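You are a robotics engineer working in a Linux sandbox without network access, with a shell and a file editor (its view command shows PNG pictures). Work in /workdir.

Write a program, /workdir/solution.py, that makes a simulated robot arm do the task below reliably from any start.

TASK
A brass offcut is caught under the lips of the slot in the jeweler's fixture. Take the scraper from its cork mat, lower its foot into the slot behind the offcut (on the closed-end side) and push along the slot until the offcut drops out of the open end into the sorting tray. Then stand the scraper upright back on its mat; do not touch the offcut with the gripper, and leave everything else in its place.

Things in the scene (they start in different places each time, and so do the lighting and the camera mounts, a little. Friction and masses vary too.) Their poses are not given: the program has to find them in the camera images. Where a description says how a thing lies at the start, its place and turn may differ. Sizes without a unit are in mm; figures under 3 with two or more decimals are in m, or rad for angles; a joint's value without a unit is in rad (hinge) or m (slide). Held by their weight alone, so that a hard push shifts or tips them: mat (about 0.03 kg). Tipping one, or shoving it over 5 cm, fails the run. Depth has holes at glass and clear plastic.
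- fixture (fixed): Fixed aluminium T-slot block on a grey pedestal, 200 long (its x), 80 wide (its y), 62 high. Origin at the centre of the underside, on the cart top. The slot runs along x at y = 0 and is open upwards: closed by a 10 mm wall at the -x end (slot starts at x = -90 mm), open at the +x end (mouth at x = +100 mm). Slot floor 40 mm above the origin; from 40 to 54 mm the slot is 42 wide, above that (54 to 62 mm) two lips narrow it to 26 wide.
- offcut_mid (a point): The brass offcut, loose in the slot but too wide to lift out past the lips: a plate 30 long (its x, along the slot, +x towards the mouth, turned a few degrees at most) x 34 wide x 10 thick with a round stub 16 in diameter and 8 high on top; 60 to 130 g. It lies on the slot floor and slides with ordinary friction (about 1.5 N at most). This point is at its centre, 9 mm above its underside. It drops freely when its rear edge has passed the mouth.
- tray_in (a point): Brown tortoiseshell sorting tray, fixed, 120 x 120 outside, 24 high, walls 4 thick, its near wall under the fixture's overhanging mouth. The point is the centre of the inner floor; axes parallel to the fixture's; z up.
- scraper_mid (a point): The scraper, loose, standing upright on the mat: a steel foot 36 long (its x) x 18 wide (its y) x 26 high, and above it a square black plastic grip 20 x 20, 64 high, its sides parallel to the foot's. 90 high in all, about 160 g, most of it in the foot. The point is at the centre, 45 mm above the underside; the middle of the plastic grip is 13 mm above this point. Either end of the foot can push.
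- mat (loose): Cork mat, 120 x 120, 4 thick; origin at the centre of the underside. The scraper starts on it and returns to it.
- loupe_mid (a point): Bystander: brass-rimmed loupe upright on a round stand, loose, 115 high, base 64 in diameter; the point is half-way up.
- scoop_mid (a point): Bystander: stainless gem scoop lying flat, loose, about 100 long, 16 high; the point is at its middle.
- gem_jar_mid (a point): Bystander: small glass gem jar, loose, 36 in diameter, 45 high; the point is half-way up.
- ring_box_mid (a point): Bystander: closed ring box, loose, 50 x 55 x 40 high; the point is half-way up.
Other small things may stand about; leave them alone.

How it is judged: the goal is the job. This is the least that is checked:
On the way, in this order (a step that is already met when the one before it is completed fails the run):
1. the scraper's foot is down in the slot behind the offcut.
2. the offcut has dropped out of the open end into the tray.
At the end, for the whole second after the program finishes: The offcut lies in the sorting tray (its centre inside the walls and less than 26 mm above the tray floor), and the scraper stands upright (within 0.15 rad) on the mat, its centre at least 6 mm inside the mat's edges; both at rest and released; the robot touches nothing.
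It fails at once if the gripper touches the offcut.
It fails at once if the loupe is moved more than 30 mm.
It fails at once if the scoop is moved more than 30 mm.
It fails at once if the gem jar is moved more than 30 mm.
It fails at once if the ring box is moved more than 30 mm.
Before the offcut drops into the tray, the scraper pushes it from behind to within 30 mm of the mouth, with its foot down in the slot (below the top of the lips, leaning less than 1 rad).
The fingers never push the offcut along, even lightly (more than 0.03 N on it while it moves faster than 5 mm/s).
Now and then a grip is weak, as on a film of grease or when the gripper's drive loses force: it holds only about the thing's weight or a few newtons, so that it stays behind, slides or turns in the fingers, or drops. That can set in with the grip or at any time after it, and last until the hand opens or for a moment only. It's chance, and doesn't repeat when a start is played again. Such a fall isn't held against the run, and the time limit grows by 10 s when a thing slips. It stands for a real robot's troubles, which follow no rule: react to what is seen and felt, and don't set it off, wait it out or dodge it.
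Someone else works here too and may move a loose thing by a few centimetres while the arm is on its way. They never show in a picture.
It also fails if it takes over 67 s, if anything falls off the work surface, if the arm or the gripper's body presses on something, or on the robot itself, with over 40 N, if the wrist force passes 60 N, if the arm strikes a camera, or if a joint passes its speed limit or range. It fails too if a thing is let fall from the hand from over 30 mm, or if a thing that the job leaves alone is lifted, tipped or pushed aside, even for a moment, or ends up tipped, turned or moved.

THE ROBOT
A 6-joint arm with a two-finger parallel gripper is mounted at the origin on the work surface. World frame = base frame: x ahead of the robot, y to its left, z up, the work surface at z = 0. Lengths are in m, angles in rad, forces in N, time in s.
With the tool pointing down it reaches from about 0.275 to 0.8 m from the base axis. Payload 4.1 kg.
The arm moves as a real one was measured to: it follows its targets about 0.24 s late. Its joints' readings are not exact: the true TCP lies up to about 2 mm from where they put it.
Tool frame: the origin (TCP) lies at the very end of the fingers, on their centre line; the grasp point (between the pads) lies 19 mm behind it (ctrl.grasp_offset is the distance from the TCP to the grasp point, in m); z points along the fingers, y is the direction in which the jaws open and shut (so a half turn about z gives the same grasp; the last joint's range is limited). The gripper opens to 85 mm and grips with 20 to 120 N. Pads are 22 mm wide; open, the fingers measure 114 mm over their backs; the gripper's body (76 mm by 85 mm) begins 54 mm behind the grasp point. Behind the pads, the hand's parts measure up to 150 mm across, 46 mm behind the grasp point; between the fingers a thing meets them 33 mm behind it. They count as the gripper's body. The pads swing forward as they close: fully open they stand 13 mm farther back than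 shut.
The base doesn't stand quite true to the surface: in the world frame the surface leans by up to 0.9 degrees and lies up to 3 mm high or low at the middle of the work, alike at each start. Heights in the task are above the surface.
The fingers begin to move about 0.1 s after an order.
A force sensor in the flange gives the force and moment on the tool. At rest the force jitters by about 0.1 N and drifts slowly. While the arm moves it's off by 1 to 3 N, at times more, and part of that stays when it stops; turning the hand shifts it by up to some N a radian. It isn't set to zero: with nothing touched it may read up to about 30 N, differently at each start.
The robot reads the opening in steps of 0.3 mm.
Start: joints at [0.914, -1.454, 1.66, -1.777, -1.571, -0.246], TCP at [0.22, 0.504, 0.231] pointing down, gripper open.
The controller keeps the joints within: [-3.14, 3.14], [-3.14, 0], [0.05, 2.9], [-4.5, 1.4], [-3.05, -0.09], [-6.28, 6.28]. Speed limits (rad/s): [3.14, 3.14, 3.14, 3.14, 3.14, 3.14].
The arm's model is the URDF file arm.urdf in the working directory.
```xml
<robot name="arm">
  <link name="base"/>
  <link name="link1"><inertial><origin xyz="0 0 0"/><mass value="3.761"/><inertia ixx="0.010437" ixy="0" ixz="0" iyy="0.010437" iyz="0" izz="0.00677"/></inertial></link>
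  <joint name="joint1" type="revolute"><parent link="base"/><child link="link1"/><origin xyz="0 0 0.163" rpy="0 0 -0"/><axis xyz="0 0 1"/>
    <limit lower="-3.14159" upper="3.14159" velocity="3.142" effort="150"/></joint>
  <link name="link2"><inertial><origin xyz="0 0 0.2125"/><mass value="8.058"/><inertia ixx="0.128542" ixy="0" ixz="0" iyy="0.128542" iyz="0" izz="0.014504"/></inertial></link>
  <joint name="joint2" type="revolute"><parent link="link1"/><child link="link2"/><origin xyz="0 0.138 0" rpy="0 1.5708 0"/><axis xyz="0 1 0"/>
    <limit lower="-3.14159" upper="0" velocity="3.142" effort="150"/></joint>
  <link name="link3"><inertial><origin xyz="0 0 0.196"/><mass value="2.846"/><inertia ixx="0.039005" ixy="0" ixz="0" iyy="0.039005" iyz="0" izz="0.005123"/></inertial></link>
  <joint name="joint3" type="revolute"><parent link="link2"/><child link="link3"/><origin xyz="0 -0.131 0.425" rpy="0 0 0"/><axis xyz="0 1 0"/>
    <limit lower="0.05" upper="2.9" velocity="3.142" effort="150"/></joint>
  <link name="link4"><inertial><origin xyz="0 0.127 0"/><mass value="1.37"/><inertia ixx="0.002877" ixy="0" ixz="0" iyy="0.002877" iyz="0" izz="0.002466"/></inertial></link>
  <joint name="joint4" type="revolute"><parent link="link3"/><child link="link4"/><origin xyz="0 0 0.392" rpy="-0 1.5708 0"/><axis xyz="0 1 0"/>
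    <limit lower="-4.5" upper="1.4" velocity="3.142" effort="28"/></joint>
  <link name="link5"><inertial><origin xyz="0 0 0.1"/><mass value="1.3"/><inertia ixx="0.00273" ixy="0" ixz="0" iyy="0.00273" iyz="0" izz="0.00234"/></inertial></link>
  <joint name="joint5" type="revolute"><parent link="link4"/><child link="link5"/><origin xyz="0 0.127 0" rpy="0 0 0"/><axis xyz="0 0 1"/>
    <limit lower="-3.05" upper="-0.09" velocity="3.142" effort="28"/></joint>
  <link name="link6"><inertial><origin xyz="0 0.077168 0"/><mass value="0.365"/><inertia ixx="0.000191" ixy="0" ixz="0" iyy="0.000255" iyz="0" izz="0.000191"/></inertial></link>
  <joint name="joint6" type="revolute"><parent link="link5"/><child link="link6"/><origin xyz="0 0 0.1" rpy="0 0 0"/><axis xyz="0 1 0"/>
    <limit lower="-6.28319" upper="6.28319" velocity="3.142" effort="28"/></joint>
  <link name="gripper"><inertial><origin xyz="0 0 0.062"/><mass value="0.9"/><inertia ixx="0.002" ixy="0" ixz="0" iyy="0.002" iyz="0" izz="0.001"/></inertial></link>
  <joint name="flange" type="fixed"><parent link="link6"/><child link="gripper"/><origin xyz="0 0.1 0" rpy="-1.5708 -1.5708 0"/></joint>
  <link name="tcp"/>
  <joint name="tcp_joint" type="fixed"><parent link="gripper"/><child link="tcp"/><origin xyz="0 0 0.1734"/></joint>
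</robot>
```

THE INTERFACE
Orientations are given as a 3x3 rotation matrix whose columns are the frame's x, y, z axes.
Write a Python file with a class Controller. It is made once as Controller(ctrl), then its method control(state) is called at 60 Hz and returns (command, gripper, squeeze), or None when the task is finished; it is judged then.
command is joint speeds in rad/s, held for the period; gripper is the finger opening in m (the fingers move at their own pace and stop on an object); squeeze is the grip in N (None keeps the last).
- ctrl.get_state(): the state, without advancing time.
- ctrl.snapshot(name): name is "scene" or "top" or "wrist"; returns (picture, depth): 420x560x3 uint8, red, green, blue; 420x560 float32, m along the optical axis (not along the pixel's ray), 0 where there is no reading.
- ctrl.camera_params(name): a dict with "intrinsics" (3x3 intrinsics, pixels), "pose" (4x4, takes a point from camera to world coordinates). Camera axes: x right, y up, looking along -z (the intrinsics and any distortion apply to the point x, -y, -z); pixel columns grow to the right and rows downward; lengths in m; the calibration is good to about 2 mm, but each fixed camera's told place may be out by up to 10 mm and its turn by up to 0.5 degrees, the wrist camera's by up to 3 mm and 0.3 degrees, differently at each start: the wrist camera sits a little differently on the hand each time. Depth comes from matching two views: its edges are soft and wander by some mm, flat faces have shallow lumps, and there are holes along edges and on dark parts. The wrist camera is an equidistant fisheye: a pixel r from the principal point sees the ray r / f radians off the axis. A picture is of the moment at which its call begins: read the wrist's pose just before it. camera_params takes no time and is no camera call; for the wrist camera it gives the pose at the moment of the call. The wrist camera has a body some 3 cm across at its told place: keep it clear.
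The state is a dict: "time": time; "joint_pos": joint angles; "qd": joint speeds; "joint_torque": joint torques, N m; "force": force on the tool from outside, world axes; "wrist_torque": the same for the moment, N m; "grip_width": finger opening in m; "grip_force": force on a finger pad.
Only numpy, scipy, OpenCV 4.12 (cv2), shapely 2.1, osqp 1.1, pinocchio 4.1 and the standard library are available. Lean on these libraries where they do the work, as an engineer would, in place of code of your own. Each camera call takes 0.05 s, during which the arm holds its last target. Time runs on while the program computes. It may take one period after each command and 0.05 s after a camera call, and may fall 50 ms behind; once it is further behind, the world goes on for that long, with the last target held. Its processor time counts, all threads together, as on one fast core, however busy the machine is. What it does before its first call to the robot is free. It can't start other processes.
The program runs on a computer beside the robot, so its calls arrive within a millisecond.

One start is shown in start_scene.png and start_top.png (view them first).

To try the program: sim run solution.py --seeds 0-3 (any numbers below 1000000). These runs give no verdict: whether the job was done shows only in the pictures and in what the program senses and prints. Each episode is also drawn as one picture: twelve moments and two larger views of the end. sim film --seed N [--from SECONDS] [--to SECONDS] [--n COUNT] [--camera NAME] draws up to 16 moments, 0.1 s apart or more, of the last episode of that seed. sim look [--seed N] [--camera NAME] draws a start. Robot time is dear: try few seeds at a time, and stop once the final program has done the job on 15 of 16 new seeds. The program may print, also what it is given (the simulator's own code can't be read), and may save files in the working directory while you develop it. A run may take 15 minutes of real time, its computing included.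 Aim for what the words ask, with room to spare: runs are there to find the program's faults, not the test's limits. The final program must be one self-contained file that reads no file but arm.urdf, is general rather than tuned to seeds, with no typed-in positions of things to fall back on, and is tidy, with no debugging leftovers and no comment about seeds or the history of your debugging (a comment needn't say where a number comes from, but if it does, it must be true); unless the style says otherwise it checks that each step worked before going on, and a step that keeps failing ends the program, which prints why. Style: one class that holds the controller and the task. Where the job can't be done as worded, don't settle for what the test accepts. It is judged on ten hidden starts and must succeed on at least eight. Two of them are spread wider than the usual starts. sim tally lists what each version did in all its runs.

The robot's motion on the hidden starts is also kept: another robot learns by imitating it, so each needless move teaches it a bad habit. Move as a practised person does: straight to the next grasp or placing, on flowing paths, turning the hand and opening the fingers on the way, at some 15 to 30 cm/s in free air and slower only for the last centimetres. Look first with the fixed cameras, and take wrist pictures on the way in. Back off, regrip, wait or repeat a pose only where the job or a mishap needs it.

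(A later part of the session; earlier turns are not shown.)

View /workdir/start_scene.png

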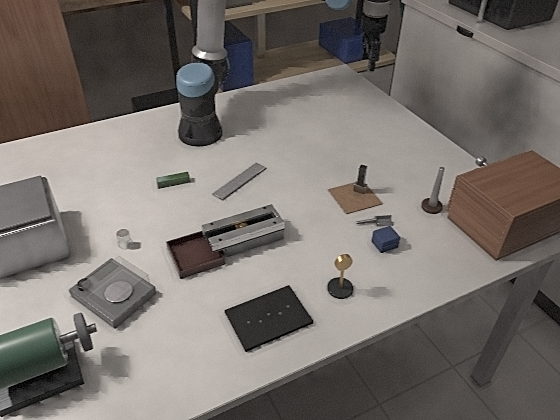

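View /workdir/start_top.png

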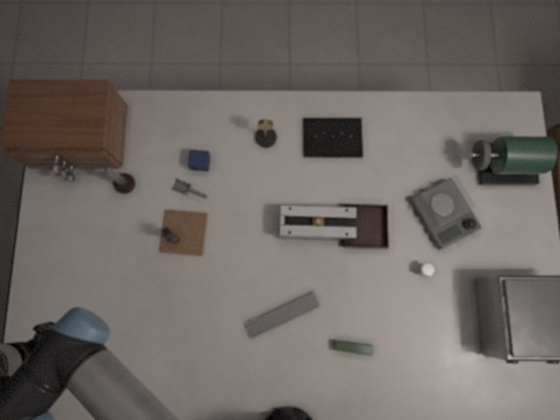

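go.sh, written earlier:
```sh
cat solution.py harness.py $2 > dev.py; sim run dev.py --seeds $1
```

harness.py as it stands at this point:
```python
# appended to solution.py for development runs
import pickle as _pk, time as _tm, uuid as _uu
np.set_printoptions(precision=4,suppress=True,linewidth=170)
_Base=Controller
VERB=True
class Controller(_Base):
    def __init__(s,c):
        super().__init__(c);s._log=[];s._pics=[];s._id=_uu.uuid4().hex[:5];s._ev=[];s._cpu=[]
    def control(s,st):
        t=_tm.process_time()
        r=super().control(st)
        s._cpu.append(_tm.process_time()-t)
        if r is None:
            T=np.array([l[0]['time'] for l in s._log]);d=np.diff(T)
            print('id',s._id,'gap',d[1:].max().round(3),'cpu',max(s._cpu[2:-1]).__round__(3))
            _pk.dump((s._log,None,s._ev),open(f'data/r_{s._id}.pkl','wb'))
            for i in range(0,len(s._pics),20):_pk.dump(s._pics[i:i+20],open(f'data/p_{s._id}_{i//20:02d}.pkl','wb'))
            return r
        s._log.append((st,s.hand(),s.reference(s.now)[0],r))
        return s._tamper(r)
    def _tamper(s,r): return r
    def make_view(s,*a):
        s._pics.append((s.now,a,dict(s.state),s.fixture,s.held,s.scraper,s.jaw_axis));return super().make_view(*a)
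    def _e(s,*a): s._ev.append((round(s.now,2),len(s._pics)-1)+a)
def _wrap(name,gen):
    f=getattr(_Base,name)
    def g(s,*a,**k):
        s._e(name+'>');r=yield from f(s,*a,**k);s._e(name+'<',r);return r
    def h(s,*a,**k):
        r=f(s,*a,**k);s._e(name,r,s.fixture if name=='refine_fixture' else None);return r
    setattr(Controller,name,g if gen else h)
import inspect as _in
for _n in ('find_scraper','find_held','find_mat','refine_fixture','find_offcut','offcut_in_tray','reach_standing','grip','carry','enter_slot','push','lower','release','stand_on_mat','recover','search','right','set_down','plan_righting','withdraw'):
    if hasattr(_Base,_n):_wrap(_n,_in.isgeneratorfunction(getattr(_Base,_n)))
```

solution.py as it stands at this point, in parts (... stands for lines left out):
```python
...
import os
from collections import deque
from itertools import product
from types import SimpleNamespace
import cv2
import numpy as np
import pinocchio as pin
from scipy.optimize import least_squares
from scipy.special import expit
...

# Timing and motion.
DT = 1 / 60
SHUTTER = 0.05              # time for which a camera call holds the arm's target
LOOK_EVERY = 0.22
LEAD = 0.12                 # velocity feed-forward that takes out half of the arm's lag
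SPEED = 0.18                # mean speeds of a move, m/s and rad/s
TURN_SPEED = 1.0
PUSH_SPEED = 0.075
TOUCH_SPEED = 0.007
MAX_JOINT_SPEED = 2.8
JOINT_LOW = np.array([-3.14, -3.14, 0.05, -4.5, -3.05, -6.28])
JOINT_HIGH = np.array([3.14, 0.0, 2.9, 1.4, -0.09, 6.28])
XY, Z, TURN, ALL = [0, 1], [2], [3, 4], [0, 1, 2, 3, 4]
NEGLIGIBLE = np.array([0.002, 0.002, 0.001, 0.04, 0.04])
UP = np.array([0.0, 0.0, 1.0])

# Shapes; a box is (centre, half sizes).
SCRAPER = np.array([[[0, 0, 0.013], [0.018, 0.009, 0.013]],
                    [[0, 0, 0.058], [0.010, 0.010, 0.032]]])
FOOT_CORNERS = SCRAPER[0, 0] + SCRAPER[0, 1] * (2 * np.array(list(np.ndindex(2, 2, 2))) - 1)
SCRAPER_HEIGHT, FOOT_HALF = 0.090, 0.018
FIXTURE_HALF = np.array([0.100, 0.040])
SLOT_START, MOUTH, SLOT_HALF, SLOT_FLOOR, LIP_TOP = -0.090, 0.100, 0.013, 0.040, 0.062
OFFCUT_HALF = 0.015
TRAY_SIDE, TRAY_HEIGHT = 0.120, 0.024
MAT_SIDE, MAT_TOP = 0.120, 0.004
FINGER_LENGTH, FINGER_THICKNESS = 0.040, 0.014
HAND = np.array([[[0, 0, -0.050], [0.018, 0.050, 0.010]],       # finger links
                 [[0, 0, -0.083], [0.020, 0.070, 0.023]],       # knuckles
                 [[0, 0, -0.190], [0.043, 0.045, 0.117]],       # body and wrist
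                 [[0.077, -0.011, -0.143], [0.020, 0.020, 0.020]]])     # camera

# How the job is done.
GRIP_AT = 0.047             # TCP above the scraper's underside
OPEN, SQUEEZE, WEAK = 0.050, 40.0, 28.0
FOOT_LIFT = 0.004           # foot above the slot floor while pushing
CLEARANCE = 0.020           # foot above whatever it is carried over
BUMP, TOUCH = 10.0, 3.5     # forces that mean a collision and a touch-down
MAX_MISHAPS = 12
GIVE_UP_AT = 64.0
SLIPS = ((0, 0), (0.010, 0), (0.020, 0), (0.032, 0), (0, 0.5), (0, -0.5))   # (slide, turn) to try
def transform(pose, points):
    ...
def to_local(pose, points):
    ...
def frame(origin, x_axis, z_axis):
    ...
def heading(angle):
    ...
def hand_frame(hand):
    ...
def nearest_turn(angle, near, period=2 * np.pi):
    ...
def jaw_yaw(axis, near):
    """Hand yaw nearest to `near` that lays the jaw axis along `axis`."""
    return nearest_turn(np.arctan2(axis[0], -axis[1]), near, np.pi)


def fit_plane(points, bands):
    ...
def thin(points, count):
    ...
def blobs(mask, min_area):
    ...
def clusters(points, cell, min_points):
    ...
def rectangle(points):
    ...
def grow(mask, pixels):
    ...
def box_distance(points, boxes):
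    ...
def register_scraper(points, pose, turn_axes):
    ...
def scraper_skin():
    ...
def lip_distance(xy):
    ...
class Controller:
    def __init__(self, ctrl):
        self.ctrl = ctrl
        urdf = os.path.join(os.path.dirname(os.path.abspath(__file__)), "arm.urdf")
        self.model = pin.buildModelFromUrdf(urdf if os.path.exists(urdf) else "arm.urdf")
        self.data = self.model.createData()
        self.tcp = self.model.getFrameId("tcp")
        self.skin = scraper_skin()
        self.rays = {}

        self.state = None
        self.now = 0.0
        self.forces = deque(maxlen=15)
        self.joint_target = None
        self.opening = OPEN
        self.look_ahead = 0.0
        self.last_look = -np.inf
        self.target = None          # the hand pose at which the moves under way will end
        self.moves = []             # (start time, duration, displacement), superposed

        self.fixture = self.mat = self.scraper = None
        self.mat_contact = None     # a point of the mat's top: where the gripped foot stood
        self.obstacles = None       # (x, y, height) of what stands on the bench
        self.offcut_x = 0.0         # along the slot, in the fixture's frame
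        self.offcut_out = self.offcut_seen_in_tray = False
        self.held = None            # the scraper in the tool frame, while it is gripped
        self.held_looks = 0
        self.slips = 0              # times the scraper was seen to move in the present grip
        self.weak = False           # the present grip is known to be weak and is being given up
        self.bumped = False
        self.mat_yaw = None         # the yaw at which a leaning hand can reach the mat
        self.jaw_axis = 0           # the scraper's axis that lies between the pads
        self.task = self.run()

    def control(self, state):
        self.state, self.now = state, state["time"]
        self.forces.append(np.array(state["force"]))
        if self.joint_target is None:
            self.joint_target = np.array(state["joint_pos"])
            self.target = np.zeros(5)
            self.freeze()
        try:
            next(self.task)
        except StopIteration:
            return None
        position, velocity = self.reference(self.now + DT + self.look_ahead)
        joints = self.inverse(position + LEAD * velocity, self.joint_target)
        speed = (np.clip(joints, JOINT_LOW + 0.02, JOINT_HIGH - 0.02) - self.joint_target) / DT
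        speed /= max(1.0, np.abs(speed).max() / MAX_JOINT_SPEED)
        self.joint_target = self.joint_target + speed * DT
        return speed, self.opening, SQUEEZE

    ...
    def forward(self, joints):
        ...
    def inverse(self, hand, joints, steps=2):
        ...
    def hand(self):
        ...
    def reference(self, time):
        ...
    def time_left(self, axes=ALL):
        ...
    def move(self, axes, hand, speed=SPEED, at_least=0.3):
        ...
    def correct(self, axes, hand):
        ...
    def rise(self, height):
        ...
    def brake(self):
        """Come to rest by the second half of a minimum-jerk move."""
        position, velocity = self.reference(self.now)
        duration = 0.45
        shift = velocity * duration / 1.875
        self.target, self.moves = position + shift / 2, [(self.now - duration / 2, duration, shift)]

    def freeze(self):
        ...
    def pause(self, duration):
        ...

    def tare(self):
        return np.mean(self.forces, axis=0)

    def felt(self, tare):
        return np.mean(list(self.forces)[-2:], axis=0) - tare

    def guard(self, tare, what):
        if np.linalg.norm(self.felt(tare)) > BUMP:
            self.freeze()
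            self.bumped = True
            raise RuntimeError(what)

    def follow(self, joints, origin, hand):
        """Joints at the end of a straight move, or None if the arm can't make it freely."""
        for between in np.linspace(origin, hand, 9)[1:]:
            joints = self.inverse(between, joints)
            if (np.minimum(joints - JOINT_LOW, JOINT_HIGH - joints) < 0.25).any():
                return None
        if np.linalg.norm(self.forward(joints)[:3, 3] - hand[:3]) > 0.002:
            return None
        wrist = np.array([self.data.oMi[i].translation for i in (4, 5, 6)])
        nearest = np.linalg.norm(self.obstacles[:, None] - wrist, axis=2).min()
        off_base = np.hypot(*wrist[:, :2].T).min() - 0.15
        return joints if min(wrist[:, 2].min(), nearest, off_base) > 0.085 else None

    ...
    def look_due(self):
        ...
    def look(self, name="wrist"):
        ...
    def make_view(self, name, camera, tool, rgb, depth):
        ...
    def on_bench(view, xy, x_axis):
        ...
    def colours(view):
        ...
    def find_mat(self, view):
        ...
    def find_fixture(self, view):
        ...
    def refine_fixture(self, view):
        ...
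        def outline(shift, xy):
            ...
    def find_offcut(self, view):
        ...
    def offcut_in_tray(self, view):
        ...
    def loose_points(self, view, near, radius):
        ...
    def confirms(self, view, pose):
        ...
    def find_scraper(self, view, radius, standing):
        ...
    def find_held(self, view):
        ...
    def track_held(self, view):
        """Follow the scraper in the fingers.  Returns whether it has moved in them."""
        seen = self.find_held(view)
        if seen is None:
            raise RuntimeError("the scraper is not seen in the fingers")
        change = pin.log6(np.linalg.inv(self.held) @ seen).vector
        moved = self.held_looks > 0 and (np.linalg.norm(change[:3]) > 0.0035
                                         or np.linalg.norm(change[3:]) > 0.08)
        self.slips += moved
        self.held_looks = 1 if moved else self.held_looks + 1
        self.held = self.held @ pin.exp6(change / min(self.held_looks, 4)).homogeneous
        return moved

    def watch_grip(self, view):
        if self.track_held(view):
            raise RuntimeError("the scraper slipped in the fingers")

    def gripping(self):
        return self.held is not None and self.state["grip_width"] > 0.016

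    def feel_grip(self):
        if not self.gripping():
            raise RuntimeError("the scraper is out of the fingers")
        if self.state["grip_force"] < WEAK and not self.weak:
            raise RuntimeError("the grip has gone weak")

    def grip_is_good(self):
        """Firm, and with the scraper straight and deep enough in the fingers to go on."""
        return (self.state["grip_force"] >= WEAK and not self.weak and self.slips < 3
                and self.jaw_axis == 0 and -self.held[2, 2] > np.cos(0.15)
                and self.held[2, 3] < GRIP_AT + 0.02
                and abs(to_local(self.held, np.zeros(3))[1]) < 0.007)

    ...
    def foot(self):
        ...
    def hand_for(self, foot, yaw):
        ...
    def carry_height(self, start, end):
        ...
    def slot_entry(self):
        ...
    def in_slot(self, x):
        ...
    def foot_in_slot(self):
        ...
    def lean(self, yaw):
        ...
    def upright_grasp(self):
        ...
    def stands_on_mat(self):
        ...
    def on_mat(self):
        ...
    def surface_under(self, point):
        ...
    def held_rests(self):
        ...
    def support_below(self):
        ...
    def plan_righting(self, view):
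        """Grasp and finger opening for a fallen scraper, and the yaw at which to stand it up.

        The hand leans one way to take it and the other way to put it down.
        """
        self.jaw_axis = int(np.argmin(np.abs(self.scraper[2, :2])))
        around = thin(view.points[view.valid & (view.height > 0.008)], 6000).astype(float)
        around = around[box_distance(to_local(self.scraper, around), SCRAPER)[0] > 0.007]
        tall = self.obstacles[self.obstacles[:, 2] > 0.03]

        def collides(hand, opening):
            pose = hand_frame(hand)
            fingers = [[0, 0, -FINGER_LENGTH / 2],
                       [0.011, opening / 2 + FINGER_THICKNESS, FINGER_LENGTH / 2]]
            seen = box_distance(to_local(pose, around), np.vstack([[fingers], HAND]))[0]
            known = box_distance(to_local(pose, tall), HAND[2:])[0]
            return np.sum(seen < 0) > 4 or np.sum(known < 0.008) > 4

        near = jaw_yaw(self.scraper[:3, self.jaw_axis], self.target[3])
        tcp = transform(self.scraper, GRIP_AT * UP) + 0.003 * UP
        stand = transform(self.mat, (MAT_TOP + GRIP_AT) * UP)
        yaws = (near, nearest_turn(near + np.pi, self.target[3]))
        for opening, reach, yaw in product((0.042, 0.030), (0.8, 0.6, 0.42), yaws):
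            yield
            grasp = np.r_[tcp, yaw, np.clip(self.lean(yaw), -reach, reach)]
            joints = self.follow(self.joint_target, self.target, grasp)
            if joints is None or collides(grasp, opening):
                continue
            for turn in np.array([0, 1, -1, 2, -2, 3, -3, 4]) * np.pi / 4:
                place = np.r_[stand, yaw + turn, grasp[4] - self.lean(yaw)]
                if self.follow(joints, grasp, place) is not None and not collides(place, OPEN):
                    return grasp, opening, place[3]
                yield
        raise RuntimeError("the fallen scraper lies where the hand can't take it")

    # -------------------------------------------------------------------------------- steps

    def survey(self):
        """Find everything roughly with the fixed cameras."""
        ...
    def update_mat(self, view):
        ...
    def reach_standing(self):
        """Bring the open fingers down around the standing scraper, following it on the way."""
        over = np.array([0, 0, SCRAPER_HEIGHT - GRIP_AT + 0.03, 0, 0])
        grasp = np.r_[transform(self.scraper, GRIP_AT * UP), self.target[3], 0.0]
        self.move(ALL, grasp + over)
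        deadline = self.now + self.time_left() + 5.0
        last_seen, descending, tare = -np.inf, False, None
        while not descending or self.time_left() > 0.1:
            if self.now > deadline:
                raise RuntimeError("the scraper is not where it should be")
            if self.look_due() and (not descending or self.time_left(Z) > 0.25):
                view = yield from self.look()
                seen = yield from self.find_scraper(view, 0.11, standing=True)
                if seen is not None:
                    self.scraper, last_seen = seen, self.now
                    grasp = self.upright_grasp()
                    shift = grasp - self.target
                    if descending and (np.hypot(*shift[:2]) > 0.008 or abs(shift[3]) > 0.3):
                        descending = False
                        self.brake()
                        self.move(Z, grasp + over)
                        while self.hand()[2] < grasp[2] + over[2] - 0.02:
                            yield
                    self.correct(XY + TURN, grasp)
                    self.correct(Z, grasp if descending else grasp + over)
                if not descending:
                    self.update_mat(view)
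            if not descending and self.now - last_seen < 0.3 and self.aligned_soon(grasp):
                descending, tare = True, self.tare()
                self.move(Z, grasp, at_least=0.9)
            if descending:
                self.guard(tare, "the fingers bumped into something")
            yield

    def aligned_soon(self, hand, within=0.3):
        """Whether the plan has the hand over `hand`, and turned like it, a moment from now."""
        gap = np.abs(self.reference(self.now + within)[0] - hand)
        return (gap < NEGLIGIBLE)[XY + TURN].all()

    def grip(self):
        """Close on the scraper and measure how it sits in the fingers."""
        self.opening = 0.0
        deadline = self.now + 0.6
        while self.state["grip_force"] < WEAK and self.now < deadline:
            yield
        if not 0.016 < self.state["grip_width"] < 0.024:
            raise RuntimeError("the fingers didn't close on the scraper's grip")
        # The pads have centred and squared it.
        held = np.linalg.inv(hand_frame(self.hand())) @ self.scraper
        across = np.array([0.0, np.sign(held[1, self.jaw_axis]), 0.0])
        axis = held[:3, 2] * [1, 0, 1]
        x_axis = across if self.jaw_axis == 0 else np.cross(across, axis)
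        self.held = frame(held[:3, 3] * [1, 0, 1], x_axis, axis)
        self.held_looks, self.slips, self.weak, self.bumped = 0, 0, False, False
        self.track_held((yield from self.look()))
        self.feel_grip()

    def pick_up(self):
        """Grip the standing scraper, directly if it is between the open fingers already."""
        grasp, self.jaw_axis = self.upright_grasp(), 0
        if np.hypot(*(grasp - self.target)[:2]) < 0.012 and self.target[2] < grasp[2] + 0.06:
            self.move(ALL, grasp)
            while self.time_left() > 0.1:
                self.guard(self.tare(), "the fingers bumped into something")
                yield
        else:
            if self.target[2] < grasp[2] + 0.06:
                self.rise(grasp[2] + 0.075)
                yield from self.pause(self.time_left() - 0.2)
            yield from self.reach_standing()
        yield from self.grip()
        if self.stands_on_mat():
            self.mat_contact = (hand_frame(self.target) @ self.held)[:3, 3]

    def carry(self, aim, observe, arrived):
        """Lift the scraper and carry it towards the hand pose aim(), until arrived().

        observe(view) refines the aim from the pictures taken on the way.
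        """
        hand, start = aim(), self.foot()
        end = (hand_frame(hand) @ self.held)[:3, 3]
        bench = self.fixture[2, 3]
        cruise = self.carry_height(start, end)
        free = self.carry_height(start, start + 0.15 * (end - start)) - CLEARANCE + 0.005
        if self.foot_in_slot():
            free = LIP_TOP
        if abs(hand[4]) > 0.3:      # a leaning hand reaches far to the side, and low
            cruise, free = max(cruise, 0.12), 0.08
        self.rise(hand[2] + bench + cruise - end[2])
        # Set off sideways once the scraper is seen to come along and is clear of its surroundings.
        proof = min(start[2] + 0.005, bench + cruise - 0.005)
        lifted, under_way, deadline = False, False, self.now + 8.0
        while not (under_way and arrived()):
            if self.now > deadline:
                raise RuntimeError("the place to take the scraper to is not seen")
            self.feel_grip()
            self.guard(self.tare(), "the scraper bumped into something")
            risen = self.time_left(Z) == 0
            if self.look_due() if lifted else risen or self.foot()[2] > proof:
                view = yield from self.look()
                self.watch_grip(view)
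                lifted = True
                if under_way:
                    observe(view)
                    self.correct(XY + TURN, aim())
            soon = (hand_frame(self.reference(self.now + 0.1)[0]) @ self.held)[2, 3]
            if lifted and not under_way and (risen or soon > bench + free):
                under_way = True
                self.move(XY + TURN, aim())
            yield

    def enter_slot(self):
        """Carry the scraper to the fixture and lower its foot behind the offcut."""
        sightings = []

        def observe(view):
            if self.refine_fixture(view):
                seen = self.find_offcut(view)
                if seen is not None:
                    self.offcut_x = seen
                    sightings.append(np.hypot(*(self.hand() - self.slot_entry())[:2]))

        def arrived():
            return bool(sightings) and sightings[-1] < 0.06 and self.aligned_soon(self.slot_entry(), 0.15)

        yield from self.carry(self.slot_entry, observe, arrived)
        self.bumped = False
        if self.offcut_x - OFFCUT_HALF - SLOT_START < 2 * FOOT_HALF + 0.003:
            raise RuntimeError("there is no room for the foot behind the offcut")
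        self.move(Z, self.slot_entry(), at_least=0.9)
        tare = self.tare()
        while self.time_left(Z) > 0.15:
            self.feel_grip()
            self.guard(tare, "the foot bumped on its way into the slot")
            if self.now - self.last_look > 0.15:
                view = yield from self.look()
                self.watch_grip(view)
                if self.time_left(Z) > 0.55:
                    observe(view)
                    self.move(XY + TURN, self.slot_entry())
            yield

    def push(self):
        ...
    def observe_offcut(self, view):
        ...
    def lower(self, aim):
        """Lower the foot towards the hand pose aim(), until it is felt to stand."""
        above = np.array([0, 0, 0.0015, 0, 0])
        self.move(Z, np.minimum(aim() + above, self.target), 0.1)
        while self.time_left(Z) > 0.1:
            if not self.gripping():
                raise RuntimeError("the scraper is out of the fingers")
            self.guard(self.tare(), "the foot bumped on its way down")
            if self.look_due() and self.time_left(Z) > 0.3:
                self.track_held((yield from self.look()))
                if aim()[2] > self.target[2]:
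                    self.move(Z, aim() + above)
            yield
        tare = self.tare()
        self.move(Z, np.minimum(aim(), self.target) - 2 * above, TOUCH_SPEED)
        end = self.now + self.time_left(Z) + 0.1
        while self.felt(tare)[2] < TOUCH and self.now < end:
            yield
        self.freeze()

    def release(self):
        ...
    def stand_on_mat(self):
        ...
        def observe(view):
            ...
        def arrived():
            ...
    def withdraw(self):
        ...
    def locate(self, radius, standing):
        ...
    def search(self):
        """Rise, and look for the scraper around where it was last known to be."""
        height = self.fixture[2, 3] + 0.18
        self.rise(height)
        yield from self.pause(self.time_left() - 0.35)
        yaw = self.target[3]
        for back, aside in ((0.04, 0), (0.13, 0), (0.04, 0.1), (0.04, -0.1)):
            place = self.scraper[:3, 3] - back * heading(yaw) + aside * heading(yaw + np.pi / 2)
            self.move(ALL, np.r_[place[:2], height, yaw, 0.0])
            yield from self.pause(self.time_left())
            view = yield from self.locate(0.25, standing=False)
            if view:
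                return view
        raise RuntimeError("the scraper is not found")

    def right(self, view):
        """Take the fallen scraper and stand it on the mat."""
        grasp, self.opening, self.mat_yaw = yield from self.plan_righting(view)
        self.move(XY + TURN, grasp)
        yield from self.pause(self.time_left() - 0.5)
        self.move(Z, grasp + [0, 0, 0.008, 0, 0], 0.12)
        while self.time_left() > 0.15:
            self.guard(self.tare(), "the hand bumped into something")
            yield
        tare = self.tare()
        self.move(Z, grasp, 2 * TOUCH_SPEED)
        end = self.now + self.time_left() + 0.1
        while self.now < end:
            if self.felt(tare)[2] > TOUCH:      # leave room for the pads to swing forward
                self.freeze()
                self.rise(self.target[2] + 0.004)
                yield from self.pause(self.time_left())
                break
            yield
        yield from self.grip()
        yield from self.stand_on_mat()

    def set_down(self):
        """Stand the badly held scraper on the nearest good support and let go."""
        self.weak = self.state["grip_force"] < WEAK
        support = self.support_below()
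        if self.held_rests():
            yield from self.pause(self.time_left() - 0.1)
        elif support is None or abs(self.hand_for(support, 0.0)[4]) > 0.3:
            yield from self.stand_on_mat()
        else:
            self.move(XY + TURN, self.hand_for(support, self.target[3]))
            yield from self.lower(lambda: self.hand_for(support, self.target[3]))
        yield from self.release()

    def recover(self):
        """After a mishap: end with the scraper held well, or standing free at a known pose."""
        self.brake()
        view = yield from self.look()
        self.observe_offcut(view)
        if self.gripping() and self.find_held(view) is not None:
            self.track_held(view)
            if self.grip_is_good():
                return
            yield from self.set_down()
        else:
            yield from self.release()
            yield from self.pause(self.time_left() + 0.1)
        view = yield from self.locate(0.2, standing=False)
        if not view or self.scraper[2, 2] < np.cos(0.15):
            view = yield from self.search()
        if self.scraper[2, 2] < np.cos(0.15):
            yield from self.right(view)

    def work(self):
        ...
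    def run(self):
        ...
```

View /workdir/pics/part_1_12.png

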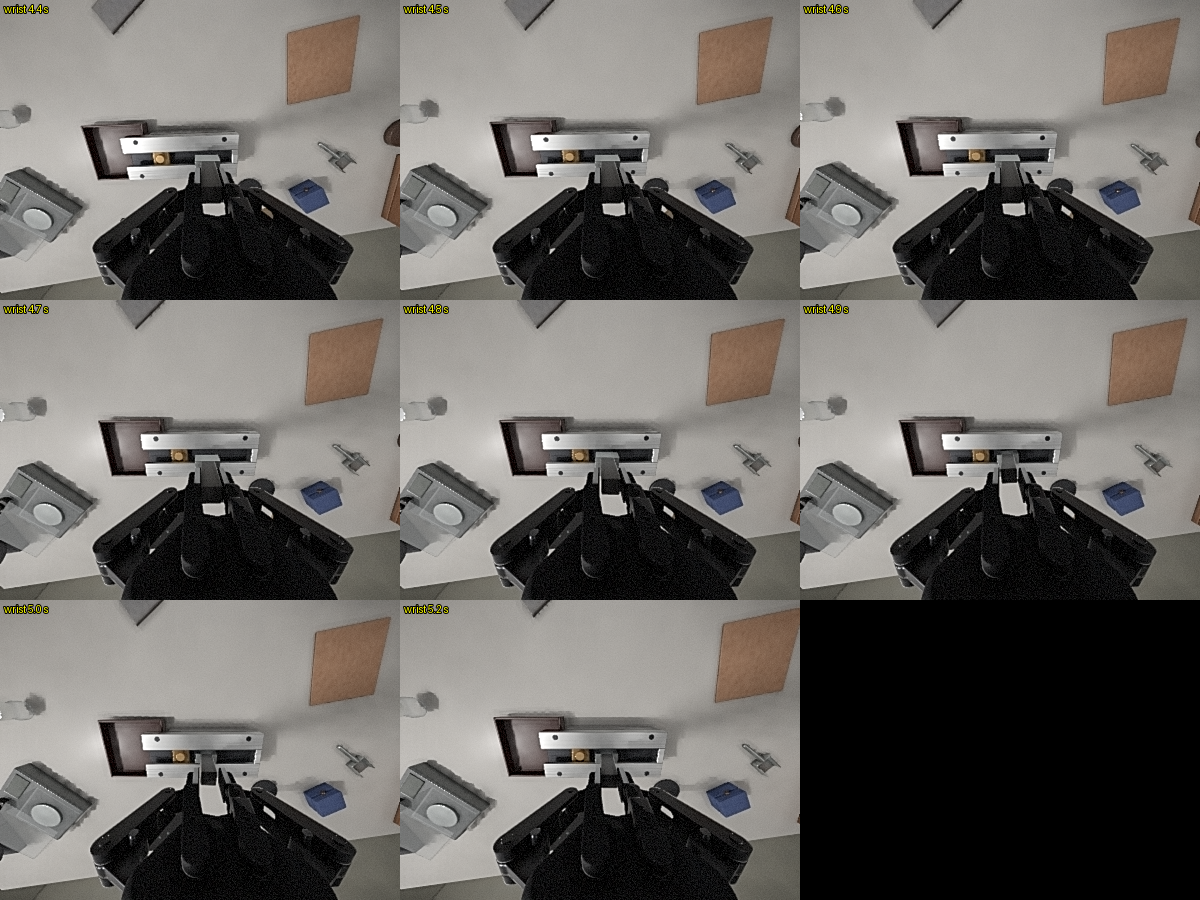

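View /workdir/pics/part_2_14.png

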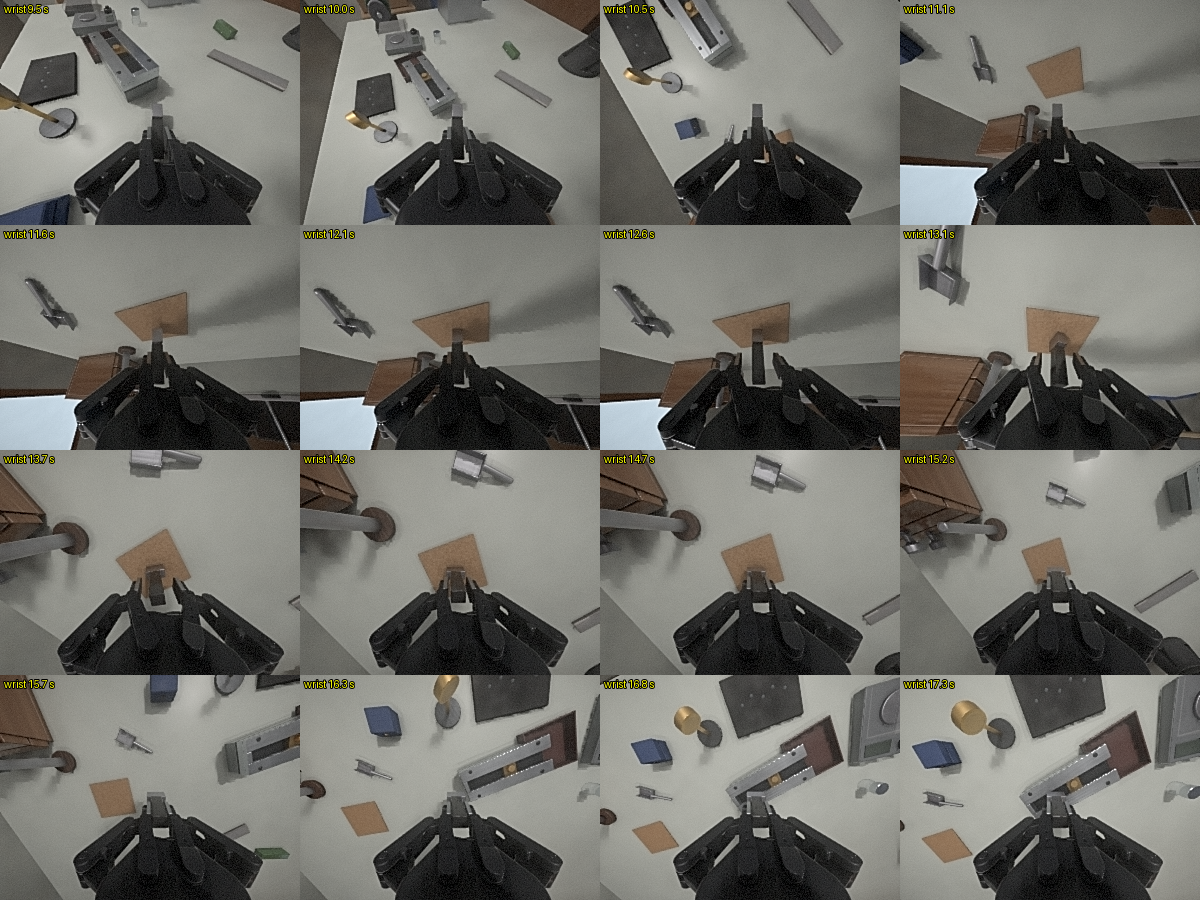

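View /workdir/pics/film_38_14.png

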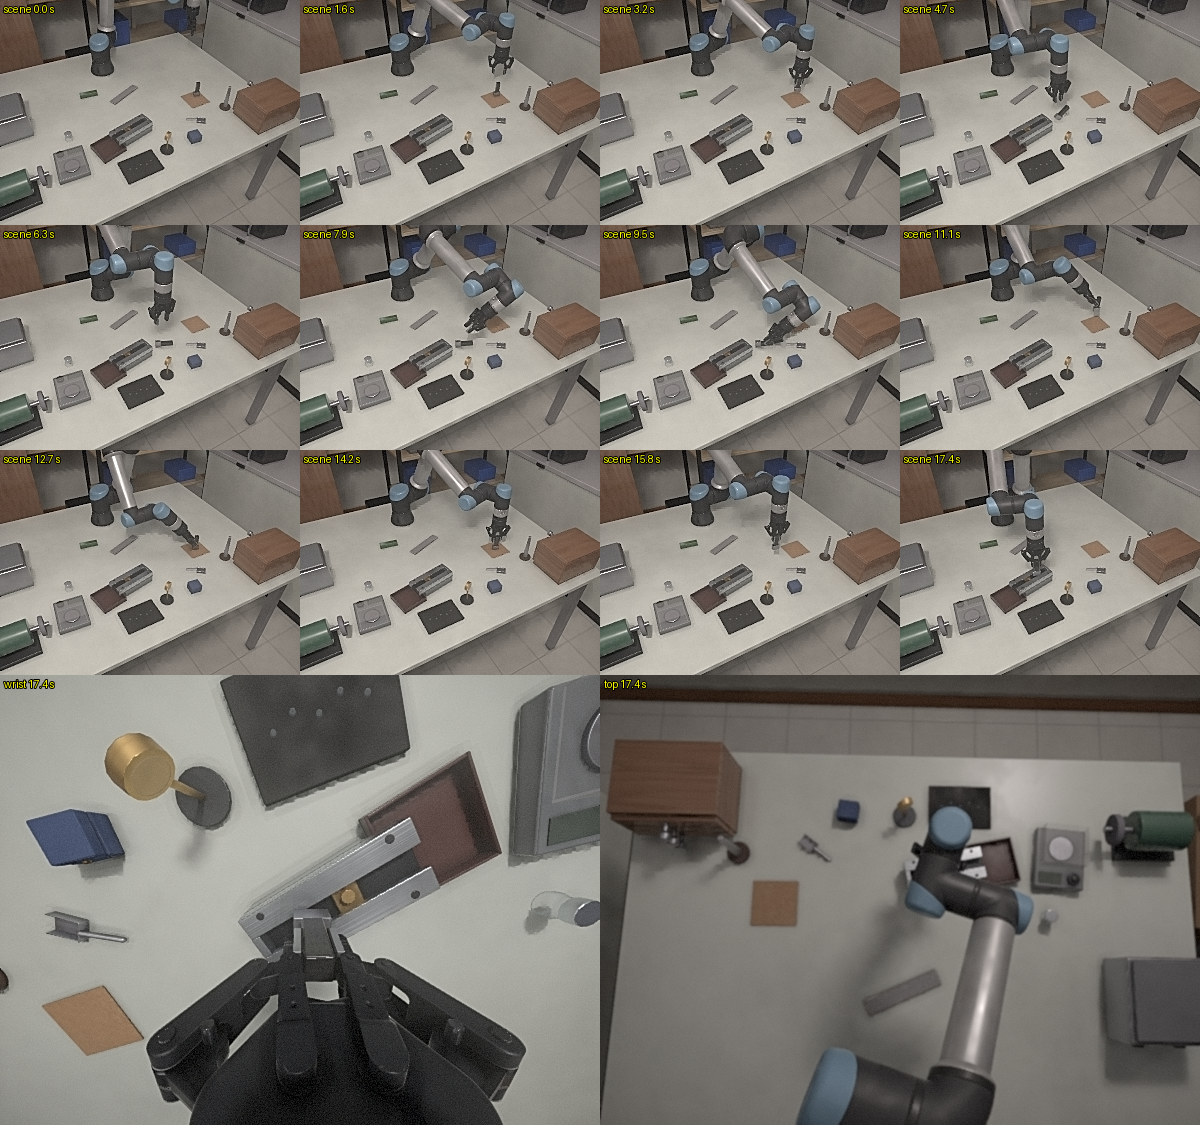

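```bash
cd /workdir; rm data/r_* data/p_*; python3 - <<'E'
s=open('solution.py').read()
def rep(a,b,new):
    global s
    i=s.index(a);j=s.index(b,i) if b else len(s);s=s[:i]+new+s[j:]
def sub(a,b):
    global s
    assert s.count(a)==1,a
    s=s.replace(a,b)
sub("OPEN, SQUEEZE, WEAK = 0.050, 40.0, 28.0","""OPEN = 0.050
SQUEEZE = 25.0              # light, so that a bump slides the scraper and spares the wrist
HARD_SQUEEZE = 60.0         # for a lying scraper, whose weight twists it in the pads""")
sub("TURN_SPEED = 1.0","TURN_SPEED = 0.9")
sub("        self.opening = OPEN\n        self.look","        self.opening, self.squeeze = OPEN, SQUEEZE\n        self.look")
sub("return speed, self.opening, SQUEEZE","return speed, self.opening, self.squeeze")
sub('''    """Hand yaw nearest to `near` that lays the jaw axis along `axis`."""
    return nearest_turn(np.arctan2(axis[0], -axis[1]), near, np.pi)''','''    """Hand yaw nearest to `near`, in the last joint's range, that lays the jaws along `axis`."""
    yaw = nearest_turn(np.arctan2(axis[0], -axis[1]), near, np.pi)
    return yaw - np.pi * np.sign(yaw) if abs(yaw) > MAX_YAW else yaw''')
sub("JOINT_LOW = np","MAX_YAW = 5.0\nJOINT_LOW = np")
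sub("duration = 0.45","duration = 0.2")
rep("    def guard(","    def follow(",'''    def guard(self, tare, what):
        """On a bump, stop, give way a little and raise."""
        force = self.felt(tare)
        if np.linalg.norm(force) > BUMP:
            self.freeze()
            self.target[:3] += 0.003 * force / np.linalg.norm(force)
            self.bumped = True
            raise RuntimeError(what)

''')
sub("""        moved = self.held_looks > 0 and (np.linalg.norm(change[:3]) > 0.0035
                                         or np.linalg.norm(change[3:]) > 0.08)""",
"""        slide = np.hypot(*(seen - self.held)[[0, 2], 3])
        moved = self.held_looks > 0 and (slide > 0.003 or np.linalg.norm(change[3:]) > 0.08)""")
sub("    def feel_grip(self):",'''    def firm(self):
        return self.state["grip_force"] > 0.65 * self.squeeze

    def feel_grip(self):''')
sub('if self.state["grip_force"] < WEAK and not self.weak:','if not (self.firm() or self.weak):')
sub('(self.state["grip_force"] >= WEAK and not self.weak','(self.firm() and not self.weak')
sub('while self.state["grip_force"] < WEAK and self.now','while not self.firm() and self.now')
sub('self.weak = self.state["grip_force"] < WEAK','self.weak = not self.firm()')
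sub("""    def grip(self):""","""    def grip(self, squeeze):""")
sub("""        self.opening = 0.0
""","""        self.opening, self.squeeze = 0.0, squeeze
""")
sub("""        yield from self.grip()
        if self.stands""","""        yield from self.grip(SQUEEZE)
        if self.stands""")
sub("""        yield from self.grip()
        yield from self.stand_on""","""        yield from self.grip(HARD_SQUEEZE)
        yield from self.stand_on""")
sub("""        if np.hypot(*(grasp - self.target)[:2]) < 0.012 and self.target[2] < grasp[2] + 0.06:
""","""        gap = self.target - grasp
        if np.hypot(*gap[:2]) < 0.012 and -0.006 < gap[2] < 0.06:
""")
sub("            if self.target[2] < grasp[2] + 0.06:\n","            if gap[2] < 0.06:\n")
sub("""            self.guard(self.tare(), "the scraper bumped into something")
""","""            if lifted:
                self.guard(self.tare(), "the scraper bumped into something")
""")
rep("        while self.time_left(Z) > 0.1:\n            if not self.gr","            yield\n        tare = self.tare()",'''        while self.time_left(Z) > 0.1:
            self.feel_grip()
            self.guard(self.tare(), "the foot bumped on its way down")
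            if self.look_due() and self.time_left(Z) > 0.2:
                self.watch_grip((yield from self.look()))
''')
sub("""        self.move(Z, np.minimum(aim() + above, self.target), 0.1)
""","""        self.move(Z, np.minimum(aim() + above, self.target), 0.07 if self.weak else 0.1)
""")
rep("        tcp = transform(self.scraper, GRIP_AT * UP) + 0.003","        raise RuntimeError(\"the fallen",'''        yaws = (near, nearest_turn(near + np.pi, self.target[3]))
        # (along the scraper, above its axis): on the grip if possible, else on the foot's upper end
        spots = [(GRIP_AT, 0.003), (GRIP_AT + 0.012, 0.005)] + [(0.013, 0.0145)] * self.jaw_axis
        for (along, above), opening, reach, yaw in product(spots, (0.042, 0.030),
                                                           (0.8, 0.6, 0.42), yaws):
            yield
            tcp = transform(self.scraper, along * UP) + above * UP
            grasp = np.r_[tcp, yaw, np.clip(self.lean(yaw), -reach, reach)]
            joints = self.follow(self.joint_target, self.target, grasp)
            if joints is None or collides(grasp, opening):
                continue
            stand = transform(self.mat, (MAT_TOP + along) * UP)
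            for turn in np.array([0, 1, -1, 2, -2, 3, -3, 4]) * np.pi / 4:
                place = np.r_[stand, yaw + turn, grasp[4] - self.lean(yaw)]
                if self.follow(joints, grasp, place) is not None and not collides(place, OPEN):
                    return grasp, opening, place[3]
                yield
''')
sub("""            return np.sum(seen < 0) > 4 or np.sum(known < 0.008) > 4""","""            lowest = transform(pose, HAND[:, 0])[:, 2] - HAND[:, 1] @ np.abs(pose[2, :3])
            return (np.sum(seen < 0) > 4 or np.sum(known < 0.008) > 4
                    or lowest.min() < self.mat[2, 3] + 0.012)""")
rep("        self.brake()\n        view = yield from self.look()","        view = yield from self.locate(0.2",'''        self.brake()
        yield from self.pause(self.time_left() + 0.15)
        view = yield from self.look()
        self.observe_offcut(view)
        if self.gripping() and self.find_held(view) is not None:
            self.track_held(view)
            if self.grip_is_good():
                return
            yield from self.set_down()
        else:
            yield from self.release()
''')
sub("""        if self.held_rests():
            yield from self.pause(self.time_left() - 0.1)
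        elif support is None or abs(self.hand_for(support, 0.0)[4]) > 0.3:
            yield from self.stand_on_mat()
        else:""","""        if self.held_rests():
            yield from self.release()
        elif support is None or abs(self.hand_for(support, 0.0)[4]) > 0.3:
            yield from self.stand_on_mat()
        else:""")
sub("""self.hand_for(support, self.target[3]))
        yield from self.release()""","""self.hand_for(support, self.target[3]))
            yield from self.release()""")
open('solution.py','w').write(s)
h=open('harness.py').read()
h=h.replace("s._e(name+'<',r);","s._e(name+'<',None if name=='search' else r);")
h=h.replace("""        if r is None:
""","""        if r is not None and np.linalg.norm(s.felt(s.tare()))>25 and not s.__dict__.get('_d'):
            s._d=1;print('big force at',round(s.now,2),s._id);_pk.dump((s._log,None,s._ev),open(f'data/r_{s._id}.pkl','wb'))
        if r is None:
""")
open('harness.py','w').write(h)
E
bash go.sh 12-23 drop.py | grep -v drawn
```

```text
seed 12: ran (18.93 s, 0.1 s of it while the program computed)
  peaks (forces smoothed over 0.04 s; joint_speed as a share of its limit): {'wrist_N': 11.37, 'joint_speed': 0.66}
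  printed:
    FORCED DROP 8.37 carry 2 foot in fixture [-0.171 -0.112  0.087]
    8.5 s: the grip has gone weak.
    10.3 found [-0.271 -0.136  0.022] axis [-0.01  1.   -0.01] xz -1.0
    plan (array([0.5035, 0.3432, 0.0299, 1.5775, 0.8   ]), 0.042, np.float64(1.5775186110843284))
    Done: the offcut is in the tray and the scraper stands on its mat.
    id 01ea9 gap 0.067 cpu 0.054
seed 13: ran (13.59 s, 0.06 s of it while the program computed)
  peaks (forces smoothed over 0.04 s; joint_speed as a share of its limit): {'wrist_N': 29.45, 'joint_speed': 0.27}
  printed:
    FORCED DROP 4.27 carry 1 foot in fixture [-0.018 -0.005  0.087]
    4.4 s: the grip has gone weak.
    6.1 found [-0.006  0.002  0.04 ] axis [-0.03 -0.02  1.  ] xz -0.02
    Done: the offcut is in the tray and the scraper stands on its mat.
    id eea88 gap 0.067 cpu 0.04
seed 14: ran (24.73 s, 0.13 s of it while the program computed)
  peaks (forces smoothed over 0.04 s; joint_speed as a share of its limit): {'wrist_N': 7.71, 'joint_speed': 0.77}
  printed:
    FORCED DROP 3.53 carry 1 foot in fixture [-0.463 -0.011  0.085]
    3.6 s: the grip has gone weak.
    5.5 found [-0.472  0.002  0.027] axis [ 0.66  0.75 -0.  ] xz -1.0
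    plan (array([0.5479, 0.42  , 0.0291, 0.8532, 0.6   ]), 0.042, np.float64(0.8532406767611533))
    Done: the offcut is in the tray and the scraper stands on its mat.
    id 8e636 gap 0.067 cpu 0.058
seed 15: ran (24.05 s, 0.1 s of it while the program computed)
  peaks (forces smoothed over 0.04 s; joint_speed as a share of its limit): {'wrist_N': 18.82, 'joint_speed': 0.56}
  printed:
    FORCED DROP 3.35 carry 1 foot in fixture [-0.148 -0.248  0.083]
    3.5 s: the grip has gone weak.
    5.1 found [-0.128 -0.159  0.018] axis [ 0.15  0.99 -0.01] xz -1.0
    plan (array([0.5353, 0.3217, 0.0248, 1.4243, 0.8   ]), 0.042, np.float64(1.4243370455914621))
    Done: the offcut is in the tray and the scraper stands on its mat.
    id e2797 gap 0.067 cpu 0.037
seed 16: ran (28.84 s, 0.09 s of it while the program computed)
  peaks (forces smoothed over 0.04 s; joint_speed as a share of its limit): {'wrist_N': 22.07, 'joint_speed': 0.64}
  printed:
    3.8 s: the grip has gone weak.
    FORCED DROP 4.9 carry 2 foot in fixture [-0.147 -0.164  0.086]
    5.0 s: the grip has gone weak.
    6.7 found [-0.103 -0.092  0.009] axis [0.89 0.46 0.03] xz 0.0
    plan (array([ 0.5489,  0.1357,  0.0192,  3.6144, -0.8   ]), 0.042, np.float64(4.399749606651908))
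    10.3 s: the grip has gone weak.
    12.6 found [-0.104 -0.089  0.009] axis [0.89 0.45 0.03] xz -0.0
    plan (array([ 0.5531,  0.1372,  0.0192,  3.6135, -0.8   ]), 0.042, np.float64(4.398856905726002))
    Done: the offcut is in the tray and the scraper stands on its mat.
    id d4883 gap 0.067 cpu 0.055
seed 17: ran (17.13 s, 0.08 s of it while the program computed)
  peaks (forces smoothed over 0.04 s; joint_speed as a share of its limit): {'wrist_N': 3.46, 'joint_speed': 0.69}
  printed:
    FORCED DROP 3.47 carry 1 foot in fixture [-0.204 -0.15   0.084]
    3.6 s: the grip has gone weak.
    5.2 found [-0.152 -0.086  0.009] axis [ 0.85 -0.53  0.03] xz 0.01
    5.6 s: the fallen scraper lies where the hand can't take it.
    6.4 found [-0.152 -0.086  0.009] axis [ 0.85 -0.53  0.03] xz -0.02
    6.8 s: the fallen scraper lies where the hand can't take it.
    7.3 found [-0.153 -0.085  0.009] axis [ 0.84 -0.54  0.03] xz -0.0
    7.7 s: the fallen scraper lies where the hand can't take it.
    8.2 found [-0.151 -0.087  0.009] axis [ 0.86 -0.52  0.03] xz -0.03
    8.6 s: the fallen scraper lies where the hand can't take it.
    9.0 found [-0.152 -0.086  0.009] axis [ 0.84 -0.54  0.03] xz 0.01
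    9.4 s: the fallen scraper lies where the hand can't take it.
    9.9 found [-0.152 -0.086  0.009] axis [ 0.85 -0.52  0.04] xz 0.02
    10.3 s: the fallen scraper lies where the hand can't take it.
    10.8 found [-0.152 -0.087  0.009] axis [ 0.85 -0.52  0.03] xz -0.0
    11.2 s: the fallen scraper lies where the hand can't take it.
    11.7 found [-0.152 -0.086  0.009] axis [ 0.86 -0.52  0.03] xz -0.02
    12.1 s: the fallen scraper lies where the hand can't take it.
    12.5 found [-0.152 -0.086  0.009] axis [ 0.86 -0.51  0.03] xz -0.02
    12.9 s: the fallen scraper lies where the hand can't take it.
    13.4 found [-0.152 -0.086  0.009] axis [ 0.85 -0.53  0.03] xz -0.01
    13.8 s: the fallen scraper lies where the hand can't take it.
    14.3 found [-0.152 -0.086  0.01 ] axis [ 0.85 -0.52  0.03] xz 0.0
    14.7 s: the fallen scraper lies where the hand can't take it.
    15.2 found [-0.152 -0.087  0.009] axis [ 0.86 -0.51  0.03] xz 0.0
    15.6 s: the fallen scraper lies where the hand can't take it.
    Stopping, as recovery keeps failing: the fallen scraper lies where the hand can't take it.
    id 98922 gap 0.067 cpu 0.035
seed 18: ran (16.25 s)
  peaks (forces smoothed over 0.04 s; joint_speed as a share of its limit): {'wrist_N': 18.11, 'joint_speed': 0.49}
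  printed:
    3.6 s: the grip has gone weak.
    FORCED DROP 5.15 carry 2 foot in fixture [-0.16  -0.206  0.027]
    5.3 s: the grip has gone weak.
    Done: the offcut is in the tray and the scraper stands on its mat.
    id 6f97c gap 0.067 cpu 0.051
seed 19: ran (21.06 s, 0.06 s of it while the program computed)
  peaks (forces smoothed over 0.04 s; joint_speed as a share of its limit): {'wrist_N': 3.06, 'joint_speed': 0.67}
  printed:
    FORCED DROP 8.22 carry 2 foot in fixture [-0.168 -0.147  0.086]
    8.3 s: the grip has gone weak.
    9.9 found [-0.205 -0.189  0.013] axis [-0.97  0.23  0.05] xz 0.0
    10.3 s: the fallen scraper lies where the hand can't take it.
    10.8 found [-0.205 -0.189  0.013] axis [-0.97  0.23  0.05] xz 0.01
    11.2 s: the fallen scraper lies where the hand can't take it.
    11.6 found [-0.206 -0.19   0.013] axis [-0.98  0.21  0.05] xz -0.01
    12.0 s: the fallen scraper lies where the hand can't take it.
    12.4 found [-0.208 -0.19   0.013] axis [-0.98  0.2   0.05] xz -0.01
    12.8 s: the fallen scraper lies where the hand can't take it.
    13.3 found [-0.208 -0.19   0.013] axis [-0.97  0.23  0.06] xz 0.0
    13.7 s: the fallen scraper lies where the hand can't take it.
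    14.1 found [-0.205 -0.191  0.013] axis [-0.97  0.22  0.05] xz 0.01
    14.5 s: the fallen scraper lies where the hand can't take it.
    14.9 found [-0.207 -0.189  0.013] axis [-0.98  0.21  0.05] xz -0.0
    15.3 s: the fallen scraper lies where the hand can't take it.
    15.8 found [-0.209 -0.19   0.013] axis [-0.98  0.21  0.05] xz 0.0
    16.2 s: the fallen scraper lies where the hand can't take it.
    16.6 found [-0.208 -0.189  0.013] axis [-0.97  0.22  0.06] xz 0.03
    17.0 s: the fallen scraper lies where the hand can't take it.
    17.4 found [-0.208 -0.19   0.013] axis [-0.98  0.21  0.05] xz 0.01
    17.8 s: the fallen scraper lies where the hand can't take it.
    18.3 found [-0.21  -0.189  0.013] axis [-0.98  0.21  0.05] xz -0.0
    18.7 s: the fallen scraper lies where the hand can't take it.
    19.1 found [-0.205 -0.19   0.013] axis [-0.98  0.21  0.05] xz 0.03
    19.5 s: the fallen scraper lies where the hand can't take it.
    Stopping, as recovery keeps failing: the fallen scraper lies where the hand can't take it.
    id ade14 gap 0.067 cpu 0.036
seed 20: ran (31.69 s, 0.16 s of it while the program computed)
  peaks (forces smoothed over 0.04 s; joint_speed as a share of its limit): {'wrist_N': 16.31, 'joint_speed': 0.6}
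  printed:
    3.7 s: the grip has gone weak.
    FORCED DROP 5.92 carry 2 foot in fixture [-0.283  0.123  0.1  ]
    6.0 s: the grip has gone weak.
    7.7 found [-0.18   0.066  0.018] axis [-0.56 -0.83  0.  ] xz -1.0
    plan (array([0.5059, 0.0562, 0.0358, 4.1227, 0.6   ]), 0.042, np.float64(4.908057393584614))
    11.3 s: the fingers didn't close on the scraper's grip.
    13.4 found [-0.18   0.069  0.018] axis [-0.58 -0.82  0.01] xz -1.0
    plan (array([0.4889, 0.0283, 0.0242, 4.0994, 0.42  ]), 0.042, np.float64(4.884805549231886))
    Done: the offcut is in the tray and the scraper stands on its mat.
    id bc057 gap 0.067 cpu 0.03
seed 21: ran (16.27 s)
  peaks (forces smoothed over 0.04 s; joint_speed as a share of its limit): {'wrist_N': 15.66, 'joint_speed': 0.58}
  printed:
    4.0 s: the grip has gone weak.
    FORCED DROP 5.0 carry 2 foot in fixture [-0.309 -0.085  0.088]
    5.1 s: the grip has gone weak.
    Done: the offcut is in the tray and the scraper stands on its mat.
    id 6506a gap 0.067 cpu 0.037
seed 22: ran (13.35 s, 0.05 s of it while the program computed)
  peaks (forces smoothed over 0.04 s; joint_speed as a share of its limit): {'wrist_N': 20.65, 'joint_speed': 0.23}
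  printed:
    FORCED DROP 4.1 carry 1 foot in fixture [-0.078 -0.004  0.09 ]
    4.2 s: the grip has gone weak.
    4.6 s: the scraper is out of the fingers.
    Done: the offcut is in the tray and the scraper stands on its mat.
    id bc63e gap 0.067 cpu 0.037
seed 23: ran (13.57 s)
  peaks (forces smoothed over 0.04 s; joint_speed as a share of its limit): {'wrist_N': 6.45, 'joint_speed': 0.71}
  printed:
    FORCED DROP 8.2 carry 2 foot in fixture [ 0.061 -0.015  0.086]
    8.4 s: the grip has gone weak.
    9.0 s: the scraper slipped in the fingers.
    Done: the offcut is in the tray and the scraper stands on its mat.
    id 3c3a0 gap 0.067 cpu 0.044
12 run
```

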